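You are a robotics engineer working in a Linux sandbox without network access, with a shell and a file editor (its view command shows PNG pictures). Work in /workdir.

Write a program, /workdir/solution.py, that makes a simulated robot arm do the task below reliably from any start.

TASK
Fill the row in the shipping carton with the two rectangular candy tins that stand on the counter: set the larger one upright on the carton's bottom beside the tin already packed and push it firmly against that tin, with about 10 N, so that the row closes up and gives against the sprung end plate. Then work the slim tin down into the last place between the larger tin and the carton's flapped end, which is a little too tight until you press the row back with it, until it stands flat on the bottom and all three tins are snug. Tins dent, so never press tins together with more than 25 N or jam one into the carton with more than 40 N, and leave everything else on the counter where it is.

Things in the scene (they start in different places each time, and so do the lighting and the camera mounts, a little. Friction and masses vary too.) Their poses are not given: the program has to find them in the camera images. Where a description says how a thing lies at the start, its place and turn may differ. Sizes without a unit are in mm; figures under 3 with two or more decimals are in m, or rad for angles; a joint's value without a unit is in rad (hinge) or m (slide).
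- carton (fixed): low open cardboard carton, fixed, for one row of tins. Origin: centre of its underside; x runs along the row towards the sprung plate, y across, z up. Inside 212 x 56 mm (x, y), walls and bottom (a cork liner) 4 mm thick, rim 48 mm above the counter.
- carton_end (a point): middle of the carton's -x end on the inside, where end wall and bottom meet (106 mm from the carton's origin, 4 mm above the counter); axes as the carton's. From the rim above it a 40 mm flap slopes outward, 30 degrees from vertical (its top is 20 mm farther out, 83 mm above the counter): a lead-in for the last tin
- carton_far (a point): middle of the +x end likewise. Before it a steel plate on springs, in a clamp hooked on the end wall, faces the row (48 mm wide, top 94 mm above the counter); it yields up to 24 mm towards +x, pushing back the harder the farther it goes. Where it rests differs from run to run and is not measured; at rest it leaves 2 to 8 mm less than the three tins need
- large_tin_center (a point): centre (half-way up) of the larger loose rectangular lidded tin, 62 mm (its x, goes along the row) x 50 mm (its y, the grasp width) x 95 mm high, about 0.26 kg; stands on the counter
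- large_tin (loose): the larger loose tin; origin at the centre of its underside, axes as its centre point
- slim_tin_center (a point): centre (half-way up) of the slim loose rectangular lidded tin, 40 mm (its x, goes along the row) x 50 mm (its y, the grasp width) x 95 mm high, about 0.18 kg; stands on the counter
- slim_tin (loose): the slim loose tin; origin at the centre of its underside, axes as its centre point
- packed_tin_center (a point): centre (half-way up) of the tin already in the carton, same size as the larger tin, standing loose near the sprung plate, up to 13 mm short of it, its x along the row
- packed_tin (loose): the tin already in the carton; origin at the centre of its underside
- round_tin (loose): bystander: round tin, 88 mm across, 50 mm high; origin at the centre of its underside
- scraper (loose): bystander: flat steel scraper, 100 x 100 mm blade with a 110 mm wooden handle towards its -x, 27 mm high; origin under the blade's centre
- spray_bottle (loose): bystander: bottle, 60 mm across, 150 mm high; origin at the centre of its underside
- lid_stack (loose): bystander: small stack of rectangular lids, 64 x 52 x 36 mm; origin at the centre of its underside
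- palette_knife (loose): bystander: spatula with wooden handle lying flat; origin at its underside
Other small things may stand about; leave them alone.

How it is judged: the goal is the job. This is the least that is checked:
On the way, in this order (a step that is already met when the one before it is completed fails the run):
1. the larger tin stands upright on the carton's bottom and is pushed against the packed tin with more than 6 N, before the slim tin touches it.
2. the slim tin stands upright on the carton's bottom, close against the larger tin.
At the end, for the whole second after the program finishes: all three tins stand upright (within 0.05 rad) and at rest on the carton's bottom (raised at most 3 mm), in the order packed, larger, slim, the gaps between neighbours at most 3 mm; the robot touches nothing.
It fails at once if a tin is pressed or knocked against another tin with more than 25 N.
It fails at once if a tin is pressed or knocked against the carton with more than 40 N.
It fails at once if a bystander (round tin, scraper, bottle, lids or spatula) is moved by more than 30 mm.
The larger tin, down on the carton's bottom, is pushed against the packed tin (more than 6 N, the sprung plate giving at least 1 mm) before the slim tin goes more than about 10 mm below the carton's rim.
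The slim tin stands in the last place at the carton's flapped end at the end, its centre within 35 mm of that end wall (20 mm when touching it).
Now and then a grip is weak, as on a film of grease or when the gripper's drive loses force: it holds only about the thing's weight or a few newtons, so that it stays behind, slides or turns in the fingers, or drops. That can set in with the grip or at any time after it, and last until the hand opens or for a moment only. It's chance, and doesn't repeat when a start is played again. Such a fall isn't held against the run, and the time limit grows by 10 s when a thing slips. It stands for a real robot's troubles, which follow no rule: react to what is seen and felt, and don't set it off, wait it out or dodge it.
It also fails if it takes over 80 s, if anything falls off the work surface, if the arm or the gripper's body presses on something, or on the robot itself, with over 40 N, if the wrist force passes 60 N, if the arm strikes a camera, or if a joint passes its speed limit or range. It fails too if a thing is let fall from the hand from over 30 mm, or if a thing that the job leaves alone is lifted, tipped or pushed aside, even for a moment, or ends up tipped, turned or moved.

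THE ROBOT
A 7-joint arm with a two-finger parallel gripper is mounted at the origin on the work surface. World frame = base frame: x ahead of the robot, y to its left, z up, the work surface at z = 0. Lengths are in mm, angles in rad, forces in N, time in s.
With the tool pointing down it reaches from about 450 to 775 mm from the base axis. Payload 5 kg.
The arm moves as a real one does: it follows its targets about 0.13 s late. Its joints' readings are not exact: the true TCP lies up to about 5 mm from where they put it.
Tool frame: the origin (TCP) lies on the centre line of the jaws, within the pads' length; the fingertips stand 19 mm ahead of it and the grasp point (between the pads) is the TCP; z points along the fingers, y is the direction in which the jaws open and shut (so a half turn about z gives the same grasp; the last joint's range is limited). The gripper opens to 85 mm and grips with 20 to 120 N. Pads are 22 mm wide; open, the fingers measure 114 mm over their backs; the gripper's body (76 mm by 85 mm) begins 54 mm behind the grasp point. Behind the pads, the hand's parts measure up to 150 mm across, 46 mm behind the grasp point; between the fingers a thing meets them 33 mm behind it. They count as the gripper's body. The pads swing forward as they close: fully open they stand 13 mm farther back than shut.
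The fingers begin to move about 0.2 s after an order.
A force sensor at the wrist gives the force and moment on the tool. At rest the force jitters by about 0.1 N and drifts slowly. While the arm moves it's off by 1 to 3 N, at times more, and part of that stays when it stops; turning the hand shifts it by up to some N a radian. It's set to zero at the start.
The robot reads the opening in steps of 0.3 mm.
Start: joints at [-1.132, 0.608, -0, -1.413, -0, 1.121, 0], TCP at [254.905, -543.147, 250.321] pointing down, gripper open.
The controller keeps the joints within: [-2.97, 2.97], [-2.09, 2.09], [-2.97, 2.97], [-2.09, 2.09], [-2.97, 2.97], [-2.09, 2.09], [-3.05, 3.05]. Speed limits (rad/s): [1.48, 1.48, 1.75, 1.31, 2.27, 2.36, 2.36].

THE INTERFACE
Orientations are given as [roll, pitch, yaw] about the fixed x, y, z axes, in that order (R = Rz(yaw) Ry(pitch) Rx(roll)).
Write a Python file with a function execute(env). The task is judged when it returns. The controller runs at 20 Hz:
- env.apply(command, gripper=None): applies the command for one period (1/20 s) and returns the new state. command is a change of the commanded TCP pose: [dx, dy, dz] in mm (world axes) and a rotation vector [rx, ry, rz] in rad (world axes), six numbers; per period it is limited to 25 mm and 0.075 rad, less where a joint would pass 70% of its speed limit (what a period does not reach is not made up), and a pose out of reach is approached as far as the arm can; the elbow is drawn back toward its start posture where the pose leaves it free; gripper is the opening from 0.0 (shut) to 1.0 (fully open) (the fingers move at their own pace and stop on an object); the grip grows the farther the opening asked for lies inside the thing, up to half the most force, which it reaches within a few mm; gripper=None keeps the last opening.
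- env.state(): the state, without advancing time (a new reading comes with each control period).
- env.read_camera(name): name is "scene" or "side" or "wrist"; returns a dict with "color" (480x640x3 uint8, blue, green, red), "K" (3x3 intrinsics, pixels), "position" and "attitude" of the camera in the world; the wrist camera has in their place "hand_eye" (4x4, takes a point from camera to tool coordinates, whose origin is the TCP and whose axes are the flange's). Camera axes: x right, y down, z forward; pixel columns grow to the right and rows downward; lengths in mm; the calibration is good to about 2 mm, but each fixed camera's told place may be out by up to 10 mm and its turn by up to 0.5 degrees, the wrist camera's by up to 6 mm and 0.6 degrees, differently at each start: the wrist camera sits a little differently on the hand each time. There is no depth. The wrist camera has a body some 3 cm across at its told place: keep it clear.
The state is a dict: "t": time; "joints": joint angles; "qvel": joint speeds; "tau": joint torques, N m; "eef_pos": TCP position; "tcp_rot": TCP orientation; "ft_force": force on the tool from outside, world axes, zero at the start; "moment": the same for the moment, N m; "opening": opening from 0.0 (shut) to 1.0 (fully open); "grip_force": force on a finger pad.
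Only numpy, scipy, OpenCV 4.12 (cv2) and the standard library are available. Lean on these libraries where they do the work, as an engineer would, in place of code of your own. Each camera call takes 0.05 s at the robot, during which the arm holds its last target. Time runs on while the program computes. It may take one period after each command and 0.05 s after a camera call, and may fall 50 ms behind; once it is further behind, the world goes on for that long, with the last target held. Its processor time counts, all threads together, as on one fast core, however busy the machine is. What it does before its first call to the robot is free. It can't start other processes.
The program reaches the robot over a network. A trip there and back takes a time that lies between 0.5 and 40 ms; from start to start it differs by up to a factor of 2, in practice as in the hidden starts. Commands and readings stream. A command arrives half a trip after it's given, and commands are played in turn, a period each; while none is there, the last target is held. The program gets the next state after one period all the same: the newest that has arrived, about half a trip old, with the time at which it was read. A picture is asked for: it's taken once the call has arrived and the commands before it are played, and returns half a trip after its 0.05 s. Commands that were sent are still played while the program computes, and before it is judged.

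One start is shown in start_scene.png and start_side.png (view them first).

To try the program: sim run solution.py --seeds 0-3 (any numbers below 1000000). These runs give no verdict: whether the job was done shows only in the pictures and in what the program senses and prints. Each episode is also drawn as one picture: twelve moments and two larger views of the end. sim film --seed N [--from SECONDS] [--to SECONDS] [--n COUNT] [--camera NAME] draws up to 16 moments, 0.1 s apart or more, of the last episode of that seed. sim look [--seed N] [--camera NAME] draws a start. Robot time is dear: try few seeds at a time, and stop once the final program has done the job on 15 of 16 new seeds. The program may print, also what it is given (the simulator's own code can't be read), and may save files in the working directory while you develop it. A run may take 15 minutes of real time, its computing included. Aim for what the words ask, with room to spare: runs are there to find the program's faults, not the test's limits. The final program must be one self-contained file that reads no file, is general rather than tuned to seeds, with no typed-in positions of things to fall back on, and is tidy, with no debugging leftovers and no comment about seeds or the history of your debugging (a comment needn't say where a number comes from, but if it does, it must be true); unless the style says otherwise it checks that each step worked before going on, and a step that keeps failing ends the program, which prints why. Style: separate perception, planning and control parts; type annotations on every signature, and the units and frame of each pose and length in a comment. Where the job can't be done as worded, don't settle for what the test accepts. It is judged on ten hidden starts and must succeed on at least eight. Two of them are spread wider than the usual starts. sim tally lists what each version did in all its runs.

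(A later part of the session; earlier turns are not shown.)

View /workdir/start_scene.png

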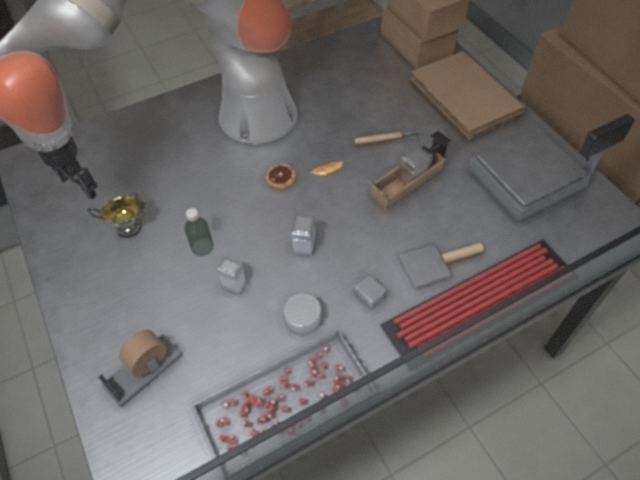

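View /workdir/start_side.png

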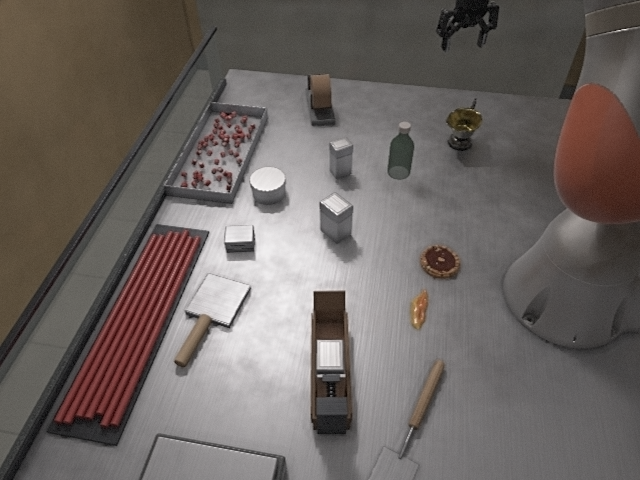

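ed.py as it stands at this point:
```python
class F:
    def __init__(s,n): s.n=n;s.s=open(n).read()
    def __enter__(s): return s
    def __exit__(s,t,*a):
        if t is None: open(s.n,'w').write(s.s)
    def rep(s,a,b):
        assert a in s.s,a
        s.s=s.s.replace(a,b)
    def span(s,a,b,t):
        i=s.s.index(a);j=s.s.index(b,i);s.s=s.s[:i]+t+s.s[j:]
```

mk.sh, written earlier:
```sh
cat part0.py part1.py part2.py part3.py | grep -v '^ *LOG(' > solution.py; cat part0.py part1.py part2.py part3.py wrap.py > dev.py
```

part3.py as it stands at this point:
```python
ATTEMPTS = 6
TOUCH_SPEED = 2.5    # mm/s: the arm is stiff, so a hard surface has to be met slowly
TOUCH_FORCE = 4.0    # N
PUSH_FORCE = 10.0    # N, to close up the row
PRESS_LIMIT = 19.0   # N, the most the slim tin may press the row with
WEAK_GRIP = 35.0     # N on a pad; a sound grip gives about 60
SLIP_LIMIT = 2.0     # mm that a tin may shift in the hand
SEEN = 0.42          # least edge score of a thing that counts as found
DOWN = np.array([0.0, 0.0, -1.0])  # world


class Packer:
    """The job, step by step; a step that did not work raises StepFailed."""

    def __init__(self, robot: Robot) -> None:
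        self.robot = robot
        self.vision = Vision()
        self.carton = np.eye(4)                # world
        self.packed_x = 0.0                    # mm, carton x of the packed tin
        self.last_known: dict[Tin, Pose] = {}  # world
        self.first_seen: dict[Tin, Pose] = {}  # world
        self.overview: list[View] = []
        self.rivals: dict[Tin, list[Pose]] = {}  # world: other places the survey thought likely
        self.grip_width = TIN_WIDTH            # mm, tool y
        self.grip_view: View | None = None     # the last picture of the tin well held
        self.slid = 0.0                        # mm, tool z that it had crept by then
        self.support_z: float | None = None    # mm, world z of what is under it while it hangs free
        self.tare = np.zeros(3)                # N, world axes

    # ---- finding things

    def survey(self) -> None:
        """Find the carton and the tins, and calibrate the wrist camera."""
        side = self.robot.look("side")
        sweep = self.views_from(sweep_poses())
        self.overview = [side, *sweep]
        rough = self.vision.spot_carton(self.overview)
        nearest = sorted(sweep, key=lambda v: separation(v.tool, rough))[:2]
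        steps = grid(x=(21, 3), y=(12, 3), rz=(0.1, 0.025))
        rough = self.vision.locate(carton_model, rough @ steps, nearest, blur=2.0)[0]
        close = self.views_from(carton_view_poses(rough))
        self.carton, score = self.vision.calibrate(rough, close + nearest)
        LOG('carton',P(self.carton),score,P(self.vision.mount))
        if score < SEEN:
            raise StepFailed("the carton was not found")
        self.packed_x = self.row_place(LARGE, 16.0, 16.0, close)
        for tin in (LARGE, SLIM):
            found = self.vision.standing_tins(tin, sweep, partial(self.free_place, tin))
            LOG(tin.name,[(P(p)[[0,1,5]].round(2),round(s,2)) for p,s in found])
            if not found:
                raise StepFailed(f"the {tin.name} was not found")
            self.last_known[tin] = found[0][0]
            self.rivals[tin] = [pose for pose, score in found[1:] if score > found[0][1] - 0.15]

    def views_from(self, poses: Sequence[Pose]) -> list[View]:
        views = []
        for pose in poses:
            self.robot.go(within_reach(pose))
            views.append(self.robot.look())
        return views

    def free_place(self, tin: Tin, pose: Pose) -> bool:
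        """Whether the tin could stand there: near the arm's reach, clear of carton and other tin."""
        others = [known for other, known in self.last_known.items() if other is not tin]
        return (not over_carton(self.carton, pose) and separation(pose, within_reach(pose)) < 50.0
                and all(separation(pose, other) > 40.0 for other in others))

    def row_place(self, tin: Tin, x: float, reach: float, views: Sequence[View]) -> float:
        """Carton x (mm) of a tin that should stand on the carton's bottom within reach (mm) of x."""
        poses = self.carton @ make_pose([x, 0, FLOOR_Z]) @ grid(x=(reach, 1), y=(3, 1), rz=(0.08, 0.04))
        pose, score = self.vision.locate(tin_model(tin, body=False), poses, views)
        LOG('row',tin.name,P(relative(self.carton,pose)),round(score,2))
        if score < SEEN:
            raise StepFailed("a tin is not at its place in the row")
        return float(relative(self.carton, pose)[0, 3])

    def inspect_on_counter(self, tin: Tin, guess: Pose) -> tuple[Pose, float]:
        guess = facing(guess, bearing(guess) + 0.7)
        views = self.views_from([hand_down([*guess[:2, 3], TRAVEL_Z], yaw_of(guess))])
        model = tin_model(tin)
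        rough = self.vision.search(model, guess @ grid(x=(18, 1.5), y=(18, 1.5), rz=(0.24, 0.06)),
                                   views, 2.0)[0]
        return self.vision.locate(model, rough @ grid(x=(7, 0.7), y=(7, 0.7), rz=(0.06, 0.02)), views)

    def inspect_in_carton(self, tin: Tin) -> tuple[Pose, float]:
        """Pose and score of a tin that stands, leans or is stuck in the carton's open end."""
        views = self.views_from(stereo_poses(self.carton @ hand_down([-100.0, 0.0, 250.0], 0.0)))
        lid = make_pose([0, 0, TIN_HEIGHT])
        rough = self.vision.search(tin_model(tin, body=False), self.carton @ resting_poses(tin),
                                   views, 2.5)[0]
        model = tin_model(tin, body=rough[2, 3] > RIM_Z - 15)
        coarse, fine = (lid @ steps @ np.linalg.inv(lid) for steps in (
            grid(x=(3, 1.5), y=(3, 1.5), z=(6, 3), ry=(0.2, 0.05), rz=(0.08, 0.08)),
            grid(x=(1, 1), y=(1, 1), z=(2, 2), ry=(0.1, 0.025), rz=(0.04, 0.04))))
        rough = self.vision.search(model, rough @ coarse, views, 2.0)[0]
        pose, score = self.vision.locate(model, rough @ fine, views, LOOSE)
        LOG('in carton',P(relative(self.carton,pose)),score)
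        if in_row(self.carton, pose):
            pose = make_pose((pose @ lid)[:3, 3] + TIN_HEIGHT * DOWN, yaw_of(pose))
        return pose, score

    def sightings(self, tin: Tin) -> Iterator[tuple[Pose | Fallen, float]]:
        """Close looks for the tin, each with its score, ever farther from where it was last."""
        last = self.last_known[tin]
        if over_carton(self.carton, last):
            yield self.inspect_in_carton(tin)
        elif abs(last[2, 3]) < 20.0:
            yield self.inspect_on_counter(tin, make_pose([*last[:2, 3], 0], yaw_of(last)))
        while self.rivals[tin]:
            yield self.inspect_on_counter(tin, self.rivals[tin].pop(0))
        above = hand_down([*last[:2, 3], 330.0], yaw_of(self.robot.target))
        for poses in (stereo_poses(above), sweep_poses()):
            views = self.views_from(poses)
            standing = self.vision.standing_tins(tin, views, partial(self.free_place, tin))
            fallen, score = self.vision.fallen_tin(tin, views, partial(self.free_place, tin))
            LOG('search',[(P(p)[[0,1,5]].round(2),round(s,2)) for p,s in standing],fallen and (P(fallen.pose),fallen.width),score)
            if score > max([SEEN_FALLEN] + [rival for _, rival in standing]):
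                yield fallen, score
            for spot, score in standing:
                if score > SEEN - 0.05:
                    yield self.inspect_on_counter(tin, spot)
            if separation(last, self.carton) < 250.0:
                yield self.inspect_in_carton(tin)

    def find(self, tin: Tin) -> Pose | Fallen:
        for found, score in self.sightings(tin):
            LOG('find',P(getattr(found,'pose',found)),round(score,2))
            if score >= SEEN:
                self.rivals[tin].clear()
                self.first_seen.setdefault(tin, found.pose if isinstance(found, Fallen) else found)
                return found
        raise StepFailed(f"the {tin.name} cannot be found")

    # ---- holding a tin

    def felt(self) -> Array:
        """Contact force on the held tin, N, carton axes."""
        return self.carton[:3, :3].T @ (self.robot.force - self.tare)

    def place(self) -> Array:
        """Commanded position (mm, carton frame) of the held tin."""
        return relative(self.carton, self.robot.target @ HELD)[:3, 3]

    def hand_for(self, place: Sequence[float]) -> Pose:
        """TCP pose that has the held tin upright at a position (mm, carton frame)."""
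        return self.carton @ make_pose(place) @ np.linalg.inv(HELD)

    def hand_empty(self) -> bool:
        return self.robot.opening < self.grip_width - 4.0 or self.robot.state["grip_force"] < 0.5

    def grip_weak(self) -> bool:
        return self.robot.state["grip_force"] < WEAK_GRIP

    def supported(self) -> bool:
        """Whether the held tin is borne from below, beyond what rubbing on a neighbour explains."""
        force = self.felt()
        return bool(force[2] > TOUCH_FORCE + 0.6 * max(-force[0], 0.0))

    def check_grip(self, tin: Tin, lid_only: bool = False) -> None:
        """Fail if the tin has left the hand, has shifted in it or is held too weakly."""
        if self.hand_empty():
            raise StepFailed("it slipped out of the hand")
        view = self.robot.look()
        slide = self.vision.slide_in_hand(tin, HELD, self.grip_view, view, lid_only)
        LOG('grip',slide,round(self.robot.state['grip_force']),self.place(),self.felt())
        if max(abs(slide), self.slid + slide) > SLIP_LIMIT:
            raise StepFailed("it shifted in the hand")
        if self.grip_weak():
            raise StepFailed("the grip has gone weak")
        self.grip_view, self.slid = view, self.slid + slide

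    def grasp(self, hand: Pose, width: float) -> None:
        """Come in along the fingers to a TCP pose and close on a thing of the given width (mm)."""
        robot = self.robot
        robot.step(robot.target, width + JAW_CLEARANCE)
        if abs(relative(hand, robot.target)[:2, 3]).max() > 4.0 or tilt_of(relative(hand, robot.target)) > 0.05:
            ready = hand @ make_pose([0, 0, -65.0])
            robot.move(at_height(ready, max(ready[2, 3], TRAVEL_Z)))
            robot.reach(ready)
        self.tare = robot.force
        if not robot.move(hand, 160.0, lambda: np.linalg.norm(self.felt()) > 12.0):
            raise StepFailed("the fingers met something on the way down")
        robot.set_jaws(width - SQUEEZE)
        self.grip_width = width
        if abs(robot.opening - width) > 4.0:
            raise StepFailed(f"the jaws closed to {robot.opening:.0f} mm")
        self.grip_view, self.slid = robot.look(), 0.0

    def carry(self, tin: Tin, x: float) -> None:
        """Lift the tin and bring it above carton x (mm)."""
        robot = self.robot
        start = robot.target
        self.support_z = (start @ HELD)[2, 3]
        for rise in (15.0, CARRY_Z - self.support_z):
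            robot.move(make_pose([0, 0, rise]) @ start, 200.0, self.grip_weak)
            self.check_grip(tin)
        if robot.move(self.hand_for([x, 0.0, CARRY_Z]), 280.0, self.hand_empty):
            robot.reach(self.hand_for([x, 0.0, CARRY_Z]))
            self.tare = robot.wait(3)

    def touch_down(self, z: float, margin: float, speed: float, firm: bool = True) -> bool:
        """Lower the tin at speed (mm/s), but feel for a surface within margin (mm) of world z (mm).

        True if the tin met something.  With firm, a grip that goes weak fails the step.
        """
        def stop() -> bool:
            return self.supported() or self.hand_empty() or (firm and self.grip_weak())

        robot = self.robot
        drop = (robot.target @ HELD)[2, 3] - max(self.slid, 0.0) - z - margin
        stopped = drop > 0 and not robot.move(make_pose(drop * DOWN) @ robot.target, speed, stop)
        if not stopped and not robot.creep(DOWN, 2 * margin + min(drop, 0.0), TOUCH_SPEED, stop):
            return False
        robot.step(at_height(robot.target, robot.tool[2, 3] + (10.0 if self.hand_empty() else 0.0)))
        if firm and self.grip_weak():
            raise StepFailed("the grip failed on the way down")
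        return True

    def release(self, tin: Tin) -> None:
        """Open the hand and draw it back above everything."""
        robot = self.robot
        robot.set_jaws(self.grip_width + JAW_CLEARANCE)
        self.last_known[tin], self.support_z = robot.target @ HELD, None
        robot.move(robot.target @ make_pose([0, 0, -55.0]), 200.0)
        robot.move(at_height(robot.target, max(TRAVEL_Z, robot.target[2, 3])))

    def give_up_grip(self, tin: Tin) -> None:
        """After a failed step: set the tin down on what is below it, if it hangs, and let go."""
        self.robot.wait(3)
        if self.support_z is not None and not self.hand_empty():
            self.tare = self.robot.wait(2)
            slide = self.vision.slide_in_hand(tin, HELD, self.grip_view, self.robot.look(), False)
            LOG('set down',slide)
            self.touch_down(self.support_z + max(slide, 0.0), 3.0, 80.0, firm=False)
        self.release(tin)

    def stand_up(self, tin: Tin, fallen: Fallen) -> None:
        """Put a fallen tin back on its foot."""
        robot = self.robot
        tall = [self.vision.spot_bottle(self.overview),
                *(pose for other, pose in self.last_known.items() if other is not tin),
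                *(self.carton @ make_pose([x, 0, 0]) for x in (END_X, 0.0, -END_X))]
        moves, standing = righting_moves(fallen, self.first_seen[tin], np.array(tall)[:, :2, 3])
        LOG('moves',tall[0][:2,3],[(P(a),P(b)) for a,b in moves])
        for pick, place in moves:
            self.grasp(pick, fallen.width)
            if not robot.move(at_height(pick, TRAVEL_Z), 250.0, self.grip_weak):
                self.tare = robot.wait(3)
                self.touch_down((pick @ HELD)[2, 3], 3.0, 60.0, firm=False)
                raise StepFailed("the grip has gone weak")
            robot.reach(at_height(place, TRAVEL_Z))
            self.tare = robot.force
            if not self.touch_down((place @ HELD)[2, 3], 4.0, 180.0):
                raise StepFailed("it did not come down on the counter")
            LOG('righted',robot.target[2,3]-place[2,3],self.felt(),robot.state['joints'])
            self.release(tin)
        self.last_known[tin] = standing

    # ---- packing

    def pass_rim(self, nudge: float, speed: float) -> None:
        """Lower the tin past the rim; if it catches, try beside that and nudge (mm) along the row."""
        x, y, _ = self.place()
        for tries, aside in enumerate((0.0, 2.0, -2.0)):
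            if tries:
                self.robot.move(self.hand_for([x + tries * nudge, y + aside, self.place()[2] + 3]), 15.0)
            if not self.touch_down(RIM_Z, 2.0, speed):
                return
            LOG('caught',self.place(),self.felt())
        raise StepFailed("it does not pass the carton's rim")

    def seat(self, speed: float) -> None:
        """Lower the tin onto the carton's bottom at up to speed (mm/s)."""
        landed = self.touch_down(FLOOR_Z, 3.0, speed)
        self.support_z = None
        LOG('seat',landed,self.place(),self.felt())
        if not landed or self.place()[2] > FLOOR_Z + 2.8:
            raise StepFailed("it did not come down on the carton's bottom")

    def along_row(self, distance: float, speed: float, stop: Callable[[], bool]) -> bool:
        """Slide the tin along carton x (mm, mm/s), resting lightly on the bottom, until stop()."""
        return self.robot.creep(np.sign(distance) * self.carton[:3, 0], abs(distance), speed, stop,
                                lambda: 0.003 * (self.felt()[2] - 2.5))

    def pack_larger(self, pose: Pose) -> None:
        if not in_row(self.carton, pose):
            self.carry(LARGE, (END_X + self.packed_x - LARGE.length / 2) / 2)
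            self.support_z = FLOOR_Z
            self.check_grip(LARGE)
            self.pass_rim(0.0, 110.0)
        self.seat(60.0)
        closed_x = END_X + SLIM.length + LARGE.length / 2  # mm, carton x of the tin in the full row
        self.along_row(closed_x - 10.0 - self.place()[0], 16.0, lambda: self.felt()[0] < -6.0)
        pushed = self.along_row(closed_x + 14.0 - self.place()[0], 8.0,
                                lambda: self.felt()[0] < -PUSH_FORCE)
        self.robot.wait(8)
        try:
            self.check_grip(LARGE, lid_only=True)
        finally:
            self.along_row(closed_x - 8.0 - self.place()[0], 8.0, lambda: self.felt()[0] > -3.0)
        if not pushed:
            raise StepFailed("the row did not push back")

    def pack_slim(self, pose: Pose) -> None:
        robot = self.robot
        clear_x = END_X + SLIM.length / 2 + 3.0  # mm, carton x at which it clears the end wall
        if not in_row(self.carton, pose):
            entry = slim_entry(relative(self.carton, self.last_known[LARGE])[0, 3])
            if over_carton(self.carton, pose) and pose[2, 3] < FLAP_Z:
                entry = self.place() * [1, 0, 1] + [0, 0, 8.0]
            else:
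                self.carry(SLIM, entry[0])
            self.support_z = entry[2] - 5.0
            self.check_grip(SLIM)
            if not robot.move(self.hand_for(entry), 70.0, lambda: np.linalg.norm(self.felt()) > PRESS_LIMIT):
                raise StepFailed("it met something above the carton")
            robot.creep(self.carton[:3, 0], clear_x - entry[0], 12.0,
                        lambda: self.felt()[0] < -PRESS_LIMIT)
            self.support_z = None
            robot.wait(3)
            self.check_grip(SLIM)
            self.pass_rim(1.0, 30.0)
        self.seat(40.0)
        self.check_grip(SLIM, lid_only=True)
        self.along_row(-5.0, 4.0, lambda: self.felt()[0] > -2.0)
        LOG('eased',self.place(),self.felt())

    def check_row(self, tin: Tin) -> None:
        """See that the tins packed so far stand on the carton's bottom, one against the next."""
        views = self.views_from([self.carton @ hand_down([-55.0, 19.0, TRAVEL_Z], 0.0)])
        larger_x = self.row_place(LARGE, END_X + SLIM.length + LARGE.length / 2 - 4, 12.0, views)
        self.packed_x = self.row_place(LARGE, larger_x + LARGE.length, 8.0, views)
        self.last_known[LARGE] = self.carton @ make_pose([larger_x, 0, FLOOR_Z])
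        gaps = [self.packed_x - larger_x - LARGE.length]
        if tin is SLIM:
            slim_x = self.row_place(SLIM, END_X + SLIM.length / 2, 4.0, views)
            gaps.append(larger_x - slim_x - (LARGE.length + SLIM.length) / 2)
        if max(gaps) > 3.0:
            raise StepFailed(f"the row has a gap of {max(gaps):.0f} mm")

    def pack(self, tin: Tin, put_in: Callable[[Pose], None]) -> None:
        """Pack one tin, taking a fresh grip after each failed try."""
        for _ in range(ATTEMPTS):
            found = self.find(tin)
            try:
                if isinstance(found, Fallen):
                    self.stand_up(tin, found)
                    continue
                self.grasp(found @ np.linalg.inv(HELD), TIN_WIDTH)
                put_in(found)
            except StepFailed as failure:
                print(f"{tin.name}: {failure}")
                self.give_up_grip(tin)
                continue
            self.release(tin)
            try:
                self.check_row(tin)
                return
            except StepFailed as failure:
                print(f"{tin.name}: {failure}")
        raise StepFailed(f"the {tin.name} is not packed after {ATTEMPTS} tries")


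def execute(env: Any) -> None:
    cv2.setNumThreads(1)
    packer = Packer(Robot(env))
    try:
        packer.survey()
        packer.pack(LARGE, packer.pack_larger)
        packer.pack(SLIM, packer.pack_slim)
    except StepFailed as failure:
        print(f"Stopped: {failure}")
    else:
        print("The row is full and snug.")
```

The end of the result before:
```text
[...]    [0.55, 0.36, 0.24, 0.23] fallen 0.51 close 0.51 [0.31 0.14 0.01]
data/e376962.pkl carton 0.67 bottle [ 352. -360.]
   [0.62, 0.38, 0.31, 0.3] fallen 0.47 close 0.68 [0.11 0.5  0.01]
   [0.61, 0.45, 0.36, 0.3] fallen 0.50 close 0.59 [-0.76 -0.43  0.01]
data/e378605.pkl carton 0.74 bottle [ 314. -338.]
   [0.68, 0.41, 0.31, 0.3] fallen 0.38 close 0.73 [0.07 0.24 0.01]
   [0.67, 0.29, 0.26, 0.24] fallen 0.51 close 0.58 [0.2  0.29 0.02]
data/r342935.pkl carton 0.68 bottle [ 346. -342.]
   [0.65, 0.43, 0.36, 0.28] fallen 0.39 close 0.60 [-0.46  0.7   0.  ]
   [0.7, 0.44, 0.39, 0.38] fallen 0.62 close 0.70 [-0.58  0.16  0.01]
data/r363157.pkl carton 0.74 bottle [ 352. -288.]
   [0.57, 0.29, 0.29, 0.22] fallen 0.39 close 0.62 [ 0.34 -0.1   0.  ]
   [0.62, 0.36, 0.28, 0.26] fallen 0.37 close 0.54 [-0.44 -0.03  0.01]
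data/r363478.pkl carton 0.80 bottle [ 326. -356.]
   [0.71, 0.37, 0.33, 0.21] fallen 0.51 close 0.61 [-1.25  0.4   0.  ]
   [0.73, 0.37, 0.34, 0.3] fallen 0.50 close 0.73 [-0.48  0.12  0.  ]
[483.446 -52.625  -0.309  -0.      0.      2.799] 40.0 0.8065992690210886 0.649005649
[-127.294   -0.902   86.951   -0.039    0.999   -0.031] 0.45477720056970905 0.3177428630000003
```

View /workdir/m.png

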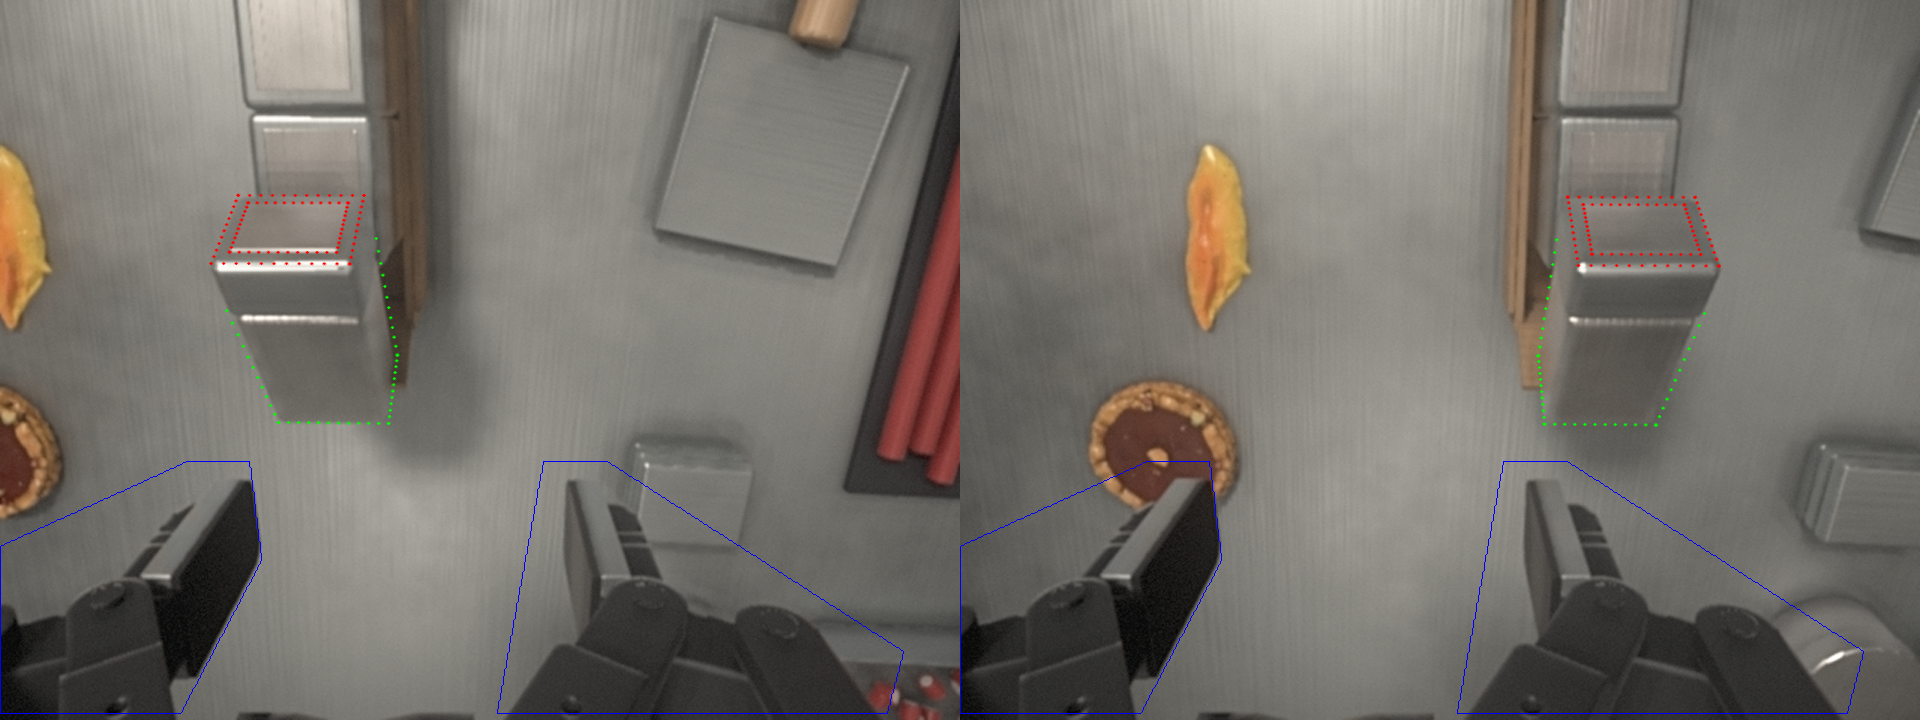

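```bash
cd /workdir; python3 - <<'E'
from ed import F
with F('part3.py') as f:
    f.rep("DOWN = np.array","SEEN_FALLEN = 0.65   # the same for a tin on its side, which has fewer edges to go by\nDOWN = np.array")
    f.rep("        for rise in (15.0, CARRY_Z - self.support_z):\n            robot.move(make_pose([0, 0, rise]) @ start, 200.0","        for z in (start[2, 3] + 15.0, CARRY_Z + TIN_HEIGHT - GRASP_DEPTH):\n            robot.move(at_height(start, z), 200.0")
    f.rep("yaw_of(pose))\n        return pose, score","yaw_of(pose))\n        elif relative(self.carton, pose)[0, 2] > 0.5:\n            pose = pose @ HALF_TURN  # the hand will lean over the row: camera on top\n        return pose, score")
    f.rep('''        if score < SEEN:
            raise StepFailed("a tin is''','''        if score < SEEN - 0.05:
            raise StepFailed("a tin is''')
E
sh mk.sh
flt(){ grep -v ' like \|drawn\| grip -\?0\.' | cut -c1-260; }
echo "(2,2.9,53,.2)">inj.txt; sim run drop_test.py --seeds 7,9,10,11 | flt
```

```text
seed 7: stopped at 80.00 s: out of time (80.0 s, 3.38 s of it while the program computed)
  peaks (forces smoothed over 0.04 s; joint_speed as a share of its limit): {'wrist_N': 12.28, 'joint_speed': 0.7}
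  printed:
    0.06 file 344058
    13.62 carton [566.362 235.918   0.076  -0.     -0.      1.437] 0.7207621857070319 [ 2.033  0.151  3.316  0.006 -0.003  0.004]
    13.68 row larger tin [17.93  -0.175  4.321 -0.     0.    -0.009] 0.8
    14.25 larger tin [(array([492.48, -40.84,   0.92]), 0.64), (array([ 752.3 , -222.29,    1.59]), 0.49), (array([523.24, 439.29,   0.02]), 0.29), (array([ 595.06, -385.58,    2.72]), 0.27)]
    14.80 slim tin [(array([ 597.13, -386.28,    1.14]), 0.63), (array([714.03, 173.26,   0.01]), 0.36), (array([477.83, -82.3 ,   0.91]), 0.25), (array([517.23, 439.07,   0.02]), 0.23)]
    16.18 find [492.007 -40.779  -0.087  -0.      0.      0.928] 0.62
    25.79 seat True [-59.535   0.      4.552] [-0.768  2.205  9.216]
    31.52 row larger tin [-41.751  -0.01    3.696  -0.     -0.     -0.002] 0.83
    31.52 row larger tin [20.459  0.095  3.608  0.    -0.    -0.004] 0.82
    34.10 find [ 595.717 -386.734   -0.158   -0.       0.       1.14 ] 0.65
    38.29 INJECT [ 582.551 -218.71   190.982]
    slim tin: it slipped out of the hand
    43.29 search [(array([ 762.67, -163.  ,   -3.14]), 0.34), (array([487.51, -83.18,   1.44]), 0.29), (array([635.79, -24.64,   1.35]), 0.27), (array([502.97, -85.42,   1.28]), 0.26)] (array([480.713, -88.116,  -0.318,  -0.   ,   0.   ,   2.823]), 40.0) 0.773
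    43.29 find [480.713 -88.116  -0.318  -0.      0.      2.823] 0.77
    43.34 moves [ 350. -358.] [(array([480.713, -88.116,  29.682,  -3.142,  -0.   ,  -0.318]), array([480.713, -88.116,  30.   ,   3.142,   0.   ,  -1.261])), (array([473.086, -64.308,  34.   ,   3.142,  -0.7  ,  -1.261]), array([480.676, -97.116,  72.5  ,   3
    52.81 righted -0.015324571594362624 [-1.339  2.464 13.422] [-0.127  0.777 -0.069 -1.858  0.099  0.51   0.998]
    64.72 righted 1.2050080072294946 [-0.973  0.941  8.794] [-0.765  1.017  0.272 -1.564  0.529  1.154  0.653]
    68.70 find [480.85  -87.839  -0.205  -0.      0.     -0.005] 0.73
seed 9: stopped at 67.24 s: the arm or the gripper's body pressed on something with over 40 N (gripper body on slim_tin_c0) (67.24 s, 4.21 s of it while the program computed)
  peaks (forces smoothed over 0.04 s; joint_speed as a share of its limit): {'wrist_N': 31.13, 'joint_speed': 0.58}
  printed:
    0.06 file 375848
    13.65 carton [484.669 164.515  -0.01    0.      0.      1.625] 0.7584195984183721 [-2.374 -1.095  3.269 -0.006 -0.002 -0.001]
    13.65 row larger tin [16.752  1.344  4.183 -0.     0.     0.009] 0.64
    14.28 larger tin [(array([525.07, -64.43,   1.98]), 0.59), (array([517.86, 443.84,   1.58]), 0.41), (array([ 431.64, -235.29,    2.26]), 0.32), (array([665.07, 440.32,   1.55]), 0.31)]
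    14.82 slim tin [(array([ 432.27, -236.08,    0.67]), 0.55), (array([512.8 , 449.56,   0.01]), 0.36), (array([514.69, -25.56,   1.98]), 0.25), (array([ 446.61, -270.68,    2.  ]), 0.24)]
    16.10 find [526.603 -65.208  -0.233  -0.     -0.      1.985] 0.62
    25.69 seat True [-60.124  -0.      3.933] [-1.352  1.365  7.847]
    30.00 grip -15.0 62 [-21.8    -0.      3.962] [-10.368   0.911   3.836]
    larger tin: it shifted in the hand
    35.11 in carton [-35.892  10.839   8.063   0.103  -0.036  -0.004] 0.5837173247015944
    35.11 find [475.799 128.086   8.052   0.103  -0.036   1.621] 0.58
    larger tin: the grip has gone weak
    38.66 set down 0.0
    43.99 in carton [-43.817  -3.349   4.188  -0.075   0.047  -0.   ] 0.5921376805971651
    43.99 find [483.045 124.977   3.807   0.      0.      1.625] 0.59
    46.86 seat True [-39.391   3.773   4.042] [-0.559 -0.313 10.107]
    51.98 row larger tin [-40.696   3.128   3.849   0.      0.     -0.006] 0.74
    51.98 row larger tin [21.787  0.855  3.872  0.     0.     0.   ] 0.57
    53.71 find [ 432.394 -235.841   -0.215   -0.      -0.       0.676] 0.52
    57.88 INJECT [472.409 -25.41  190.92 ]
    slim tin: it slipped out of the hand
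    62.58 search [(array([ 761.14, -137.13,    1.45]), 0.31), (array([651.56, -19.02,  -0.01]), 0.22), (array([634.07, -18.83,   0.  ]), 0.22), (array([647.9 , 118.13,   1.44]), 0.21)] (array([690.92 , -42.733,   0.055,  -0.   ,   0.   ,  -0.008]), 50.0) 0.464
    65.12 in carton [-56.429  -2.779   0.909  -0.066  -0.259   0.016] 0.43864153797427813
    65.12 find [490.514 108.321   0.899  -0.066  -0.259   1.641] 0.44
seed 10: ran (80.54 s, 3.44 s of it while the program computed)
  peaks (forces smoothed over 0.04 s; joint_speed as a share of its limit): {'wrist_N': 18.21, 'joint_speed': 0.7}
  printed:
    0.06 file 380217
    13.74 carton [556.678 122.204  -0.031   0.      0.      1.4  ] 0.6801702046969353 [ 3.349 -2.957 -1.051 -0.001  0.003  0.003]
    13.74 row larger tin [14.789  1.923  3.793 -0.     0.    -0.009] 0.8
    14.38 larger tin [(array([ 637.6 , -130.92,    2.97]), 0.68), (array([ 379.15, -215.42,    1.23]), 0.32), (array([527.76, 437.81,   0.03]), 0.32), (array([713.45, 222.16,   1.57]), 0.3)]
    14.92 slim tin [(array([ 379.02, -213.41,    2.82]), 0.61), (array([ 242.94, -487.75,    1.39]), 0.43), (array([512.15, 437.12,  -0.  ]), 0.32), (array([713.48, 211.11,   1.57]), 0.3)]
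    17.06 find [ 636.981 -130.586   -0.5     -0.      -0.      -0.181] 0.6
    27.62 seat True [-61.106  -0.      3.442] [0.45  2.459 9.632]
    33.94 row larger tin [-41.125   0.963   3.5    -0.     -0.     -0.015] 0.84
    33.94 row larger tin [21.325  2.488  3.423 -0.    -0.    -0.004] 0.82
    36.23 find [ 378.839 -213.047   -0.147   -0.      -0.      -0.305] 0.49
    40.41 INJECT [478.797 -64.618 190.906]
    slim tin: it slipped out of the hand
    41.02 set down 7.0
    45.54 search [(array([767.88,  12.31,  -0.  ]), 0.32), (array([ 761.38, -143.05,    1.62]), 0.28), (array([510.57, -93.51,   1.66]), 0.27), (array([688.33, -38.45,   2.53]), 0.23)] (array([494.579, -83.   ,  -0.24 ,   0.   ,   0.   ,  -1.544]), 50.0) 0.824
    45.54 find [494.579 -83.     -0.24    0.      0.     -1.544] 0.82
    45.60 moves [ 366. -352.] [(array([ 495.245, -107.992,   26.   ,    3.142,   -0.7  ,    1.597]), array([494.739, -88.998,  72.5  ,   3.142,   0.871,  -1.544]))]
    58.02 righted 1.3155357672571313 [-1.119 -0.089  7.639] [-0.695  1.027  0.221 -1.519  0.564  1.193  0.641]
    63.54 find [494.998 -85.37   -0.286  -0.     -0.      1.594] 0.63
    75.87 seat True [-83.     -0.      4.109] [-12.228   3.727  15.935]
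    76.92 eased [-87.     -0.      4.104] [-0.62  -0.044  0.977]
    79.24 row larger tin [-35.396   1.017   3.373  -0.     -0.     -0.006] 0.84
    79.24 row larger tin [26.67   2.504  3.482 -0.    -0.    -0.001] 0.81
    79.24 row slim tin [-86.632  -0.093   3.688  -0.     -0.      0.014] 0.68
    The row is full and snug.
seed 11: stopped at 80.00 s: out of time (80.0 s, 7.27 s of it while the program computed)
  peaks (forces smoothed over 0.04 s; joint_speed as a share of its limit): {'wrist_N': 10.98, 'joint_speed': 0.65}
  printed:
    0.06 file 371644
    13.55 carton [482.287 178.988  -0.003   0.      0.      1.702] 0.6772403706618471 [-0.942 -4.844 -0.907 -0.002 -0.007 -0.003]
    13.60 row larger tin [17.735  0.739  3.552  0.     0.    -0.005] 0.61
    14.16 larger tin [(array([ 480.47, -191.27,    0.45]), 0.52), (array([ 237.44, -485.74,   -0.07]), 0.34), (array([ 635.49, -252.03,    1.22]), 0.34), (array([517.43, 440.36,   1.57]), 0.29)]
    14.68 slim tin [(array([ 638.34, -245.06,    2.79]), 0.59), (array([753.64, -23.07,   1.59]), 0.34), (array([ 248.77, -486.51,   -3.14]), 0.3), (array([517.44, 444.06,  -0.02]), 0.28)]
    16.47 find [ 481.546 -192.844   -0.055   -0.      -0.       0.461] 0.53
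    26.62 seat True [-59.632  -0.      4.18 ] [ 0.632  2.654 10.663]
    33.04 row larger tin [-41.24    1.11    3.855   0.     -0.     -0.   ] 0.57
    33.04 row larger tin [21.761  1.13   3.624  0.    -0.     0.001] 0.64
    35.67 find [ 637.838 -245.795   -0.26     0.      -0.      -0.34 ] 0.39
    38.91 search [(array([ 636.23, -246.28,    2.78]), 0.37), (array([ 628.16, -479.18,    1.86]), 0.24), (array([684.43, -78.07,   1.04]), 0.22), (array([ 610.29, -485.87,    1.9 ]), 0.2)] (array([668.144, -39.748,   0.108,  -0.   ,   0.   ,   2.573]), 50.0) 
    47.48 search [(array([ 638.37, -245.05,    2.79]), 0.59), (array([ 252.18, -481.93,    2.95]), 0.44), (array([719.1 , 191.03,   3.09]), 0.36), (array([517.12, 444.08,  -0.03]), 0.29)] (array([701.512, 145.439,   0.057,  -0.   ,   0.   ,   3.067]), 40.0) 0.
    49.96 find [ 637.728 -246.211   -0.182    0.       0.      -0.334] 0.5
    54.14 INJECT [569.152 -87.297 190.934]
    slim tin: it slipped out of the hand
    59.05 search [(array([509.66,  10.67,   1.19]), 0.39), (array([ 768.66, -142.91,    1.57]), 0.36), (array([666.23, -27.39,   2.58]), 0.25), (array([732.61, -88.79,   0.46]), 0.23)] (array([678.202, -41.373,   0.042,   0.   ,  -0.   ,  -0.56 ]), 50.0) 0.459
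    60.28 find [510.701  12.209  -0.156  -0.      0.      1.255] 0.39
    62.78 in carton [-126.495   -3.045   39.819   -0.116    0.864   -0.096] 0.350268786578147
    62.78 find [501.807  53.971  39.816   0.116  -0.864  -1.536] 0.35
    73.60 search [(array([510.4 ,  11.87,   1.21]), 0.58), (array([ 253.18, -482.12,    2.98]), 0.43), (array([517.32, 443.9 ,  -0.02]), 0.27), (array([503.9 , -26.59,   1.3 ]), 0.23)] (array([536.781, 433.535,  -0.027,  -0.   ,   0.   ,  -0.011]), 50.0) 0.345
    77.03 find [510.151  11.479  -0.199  -0.     -0.      1.203] 0.45
4 run
```

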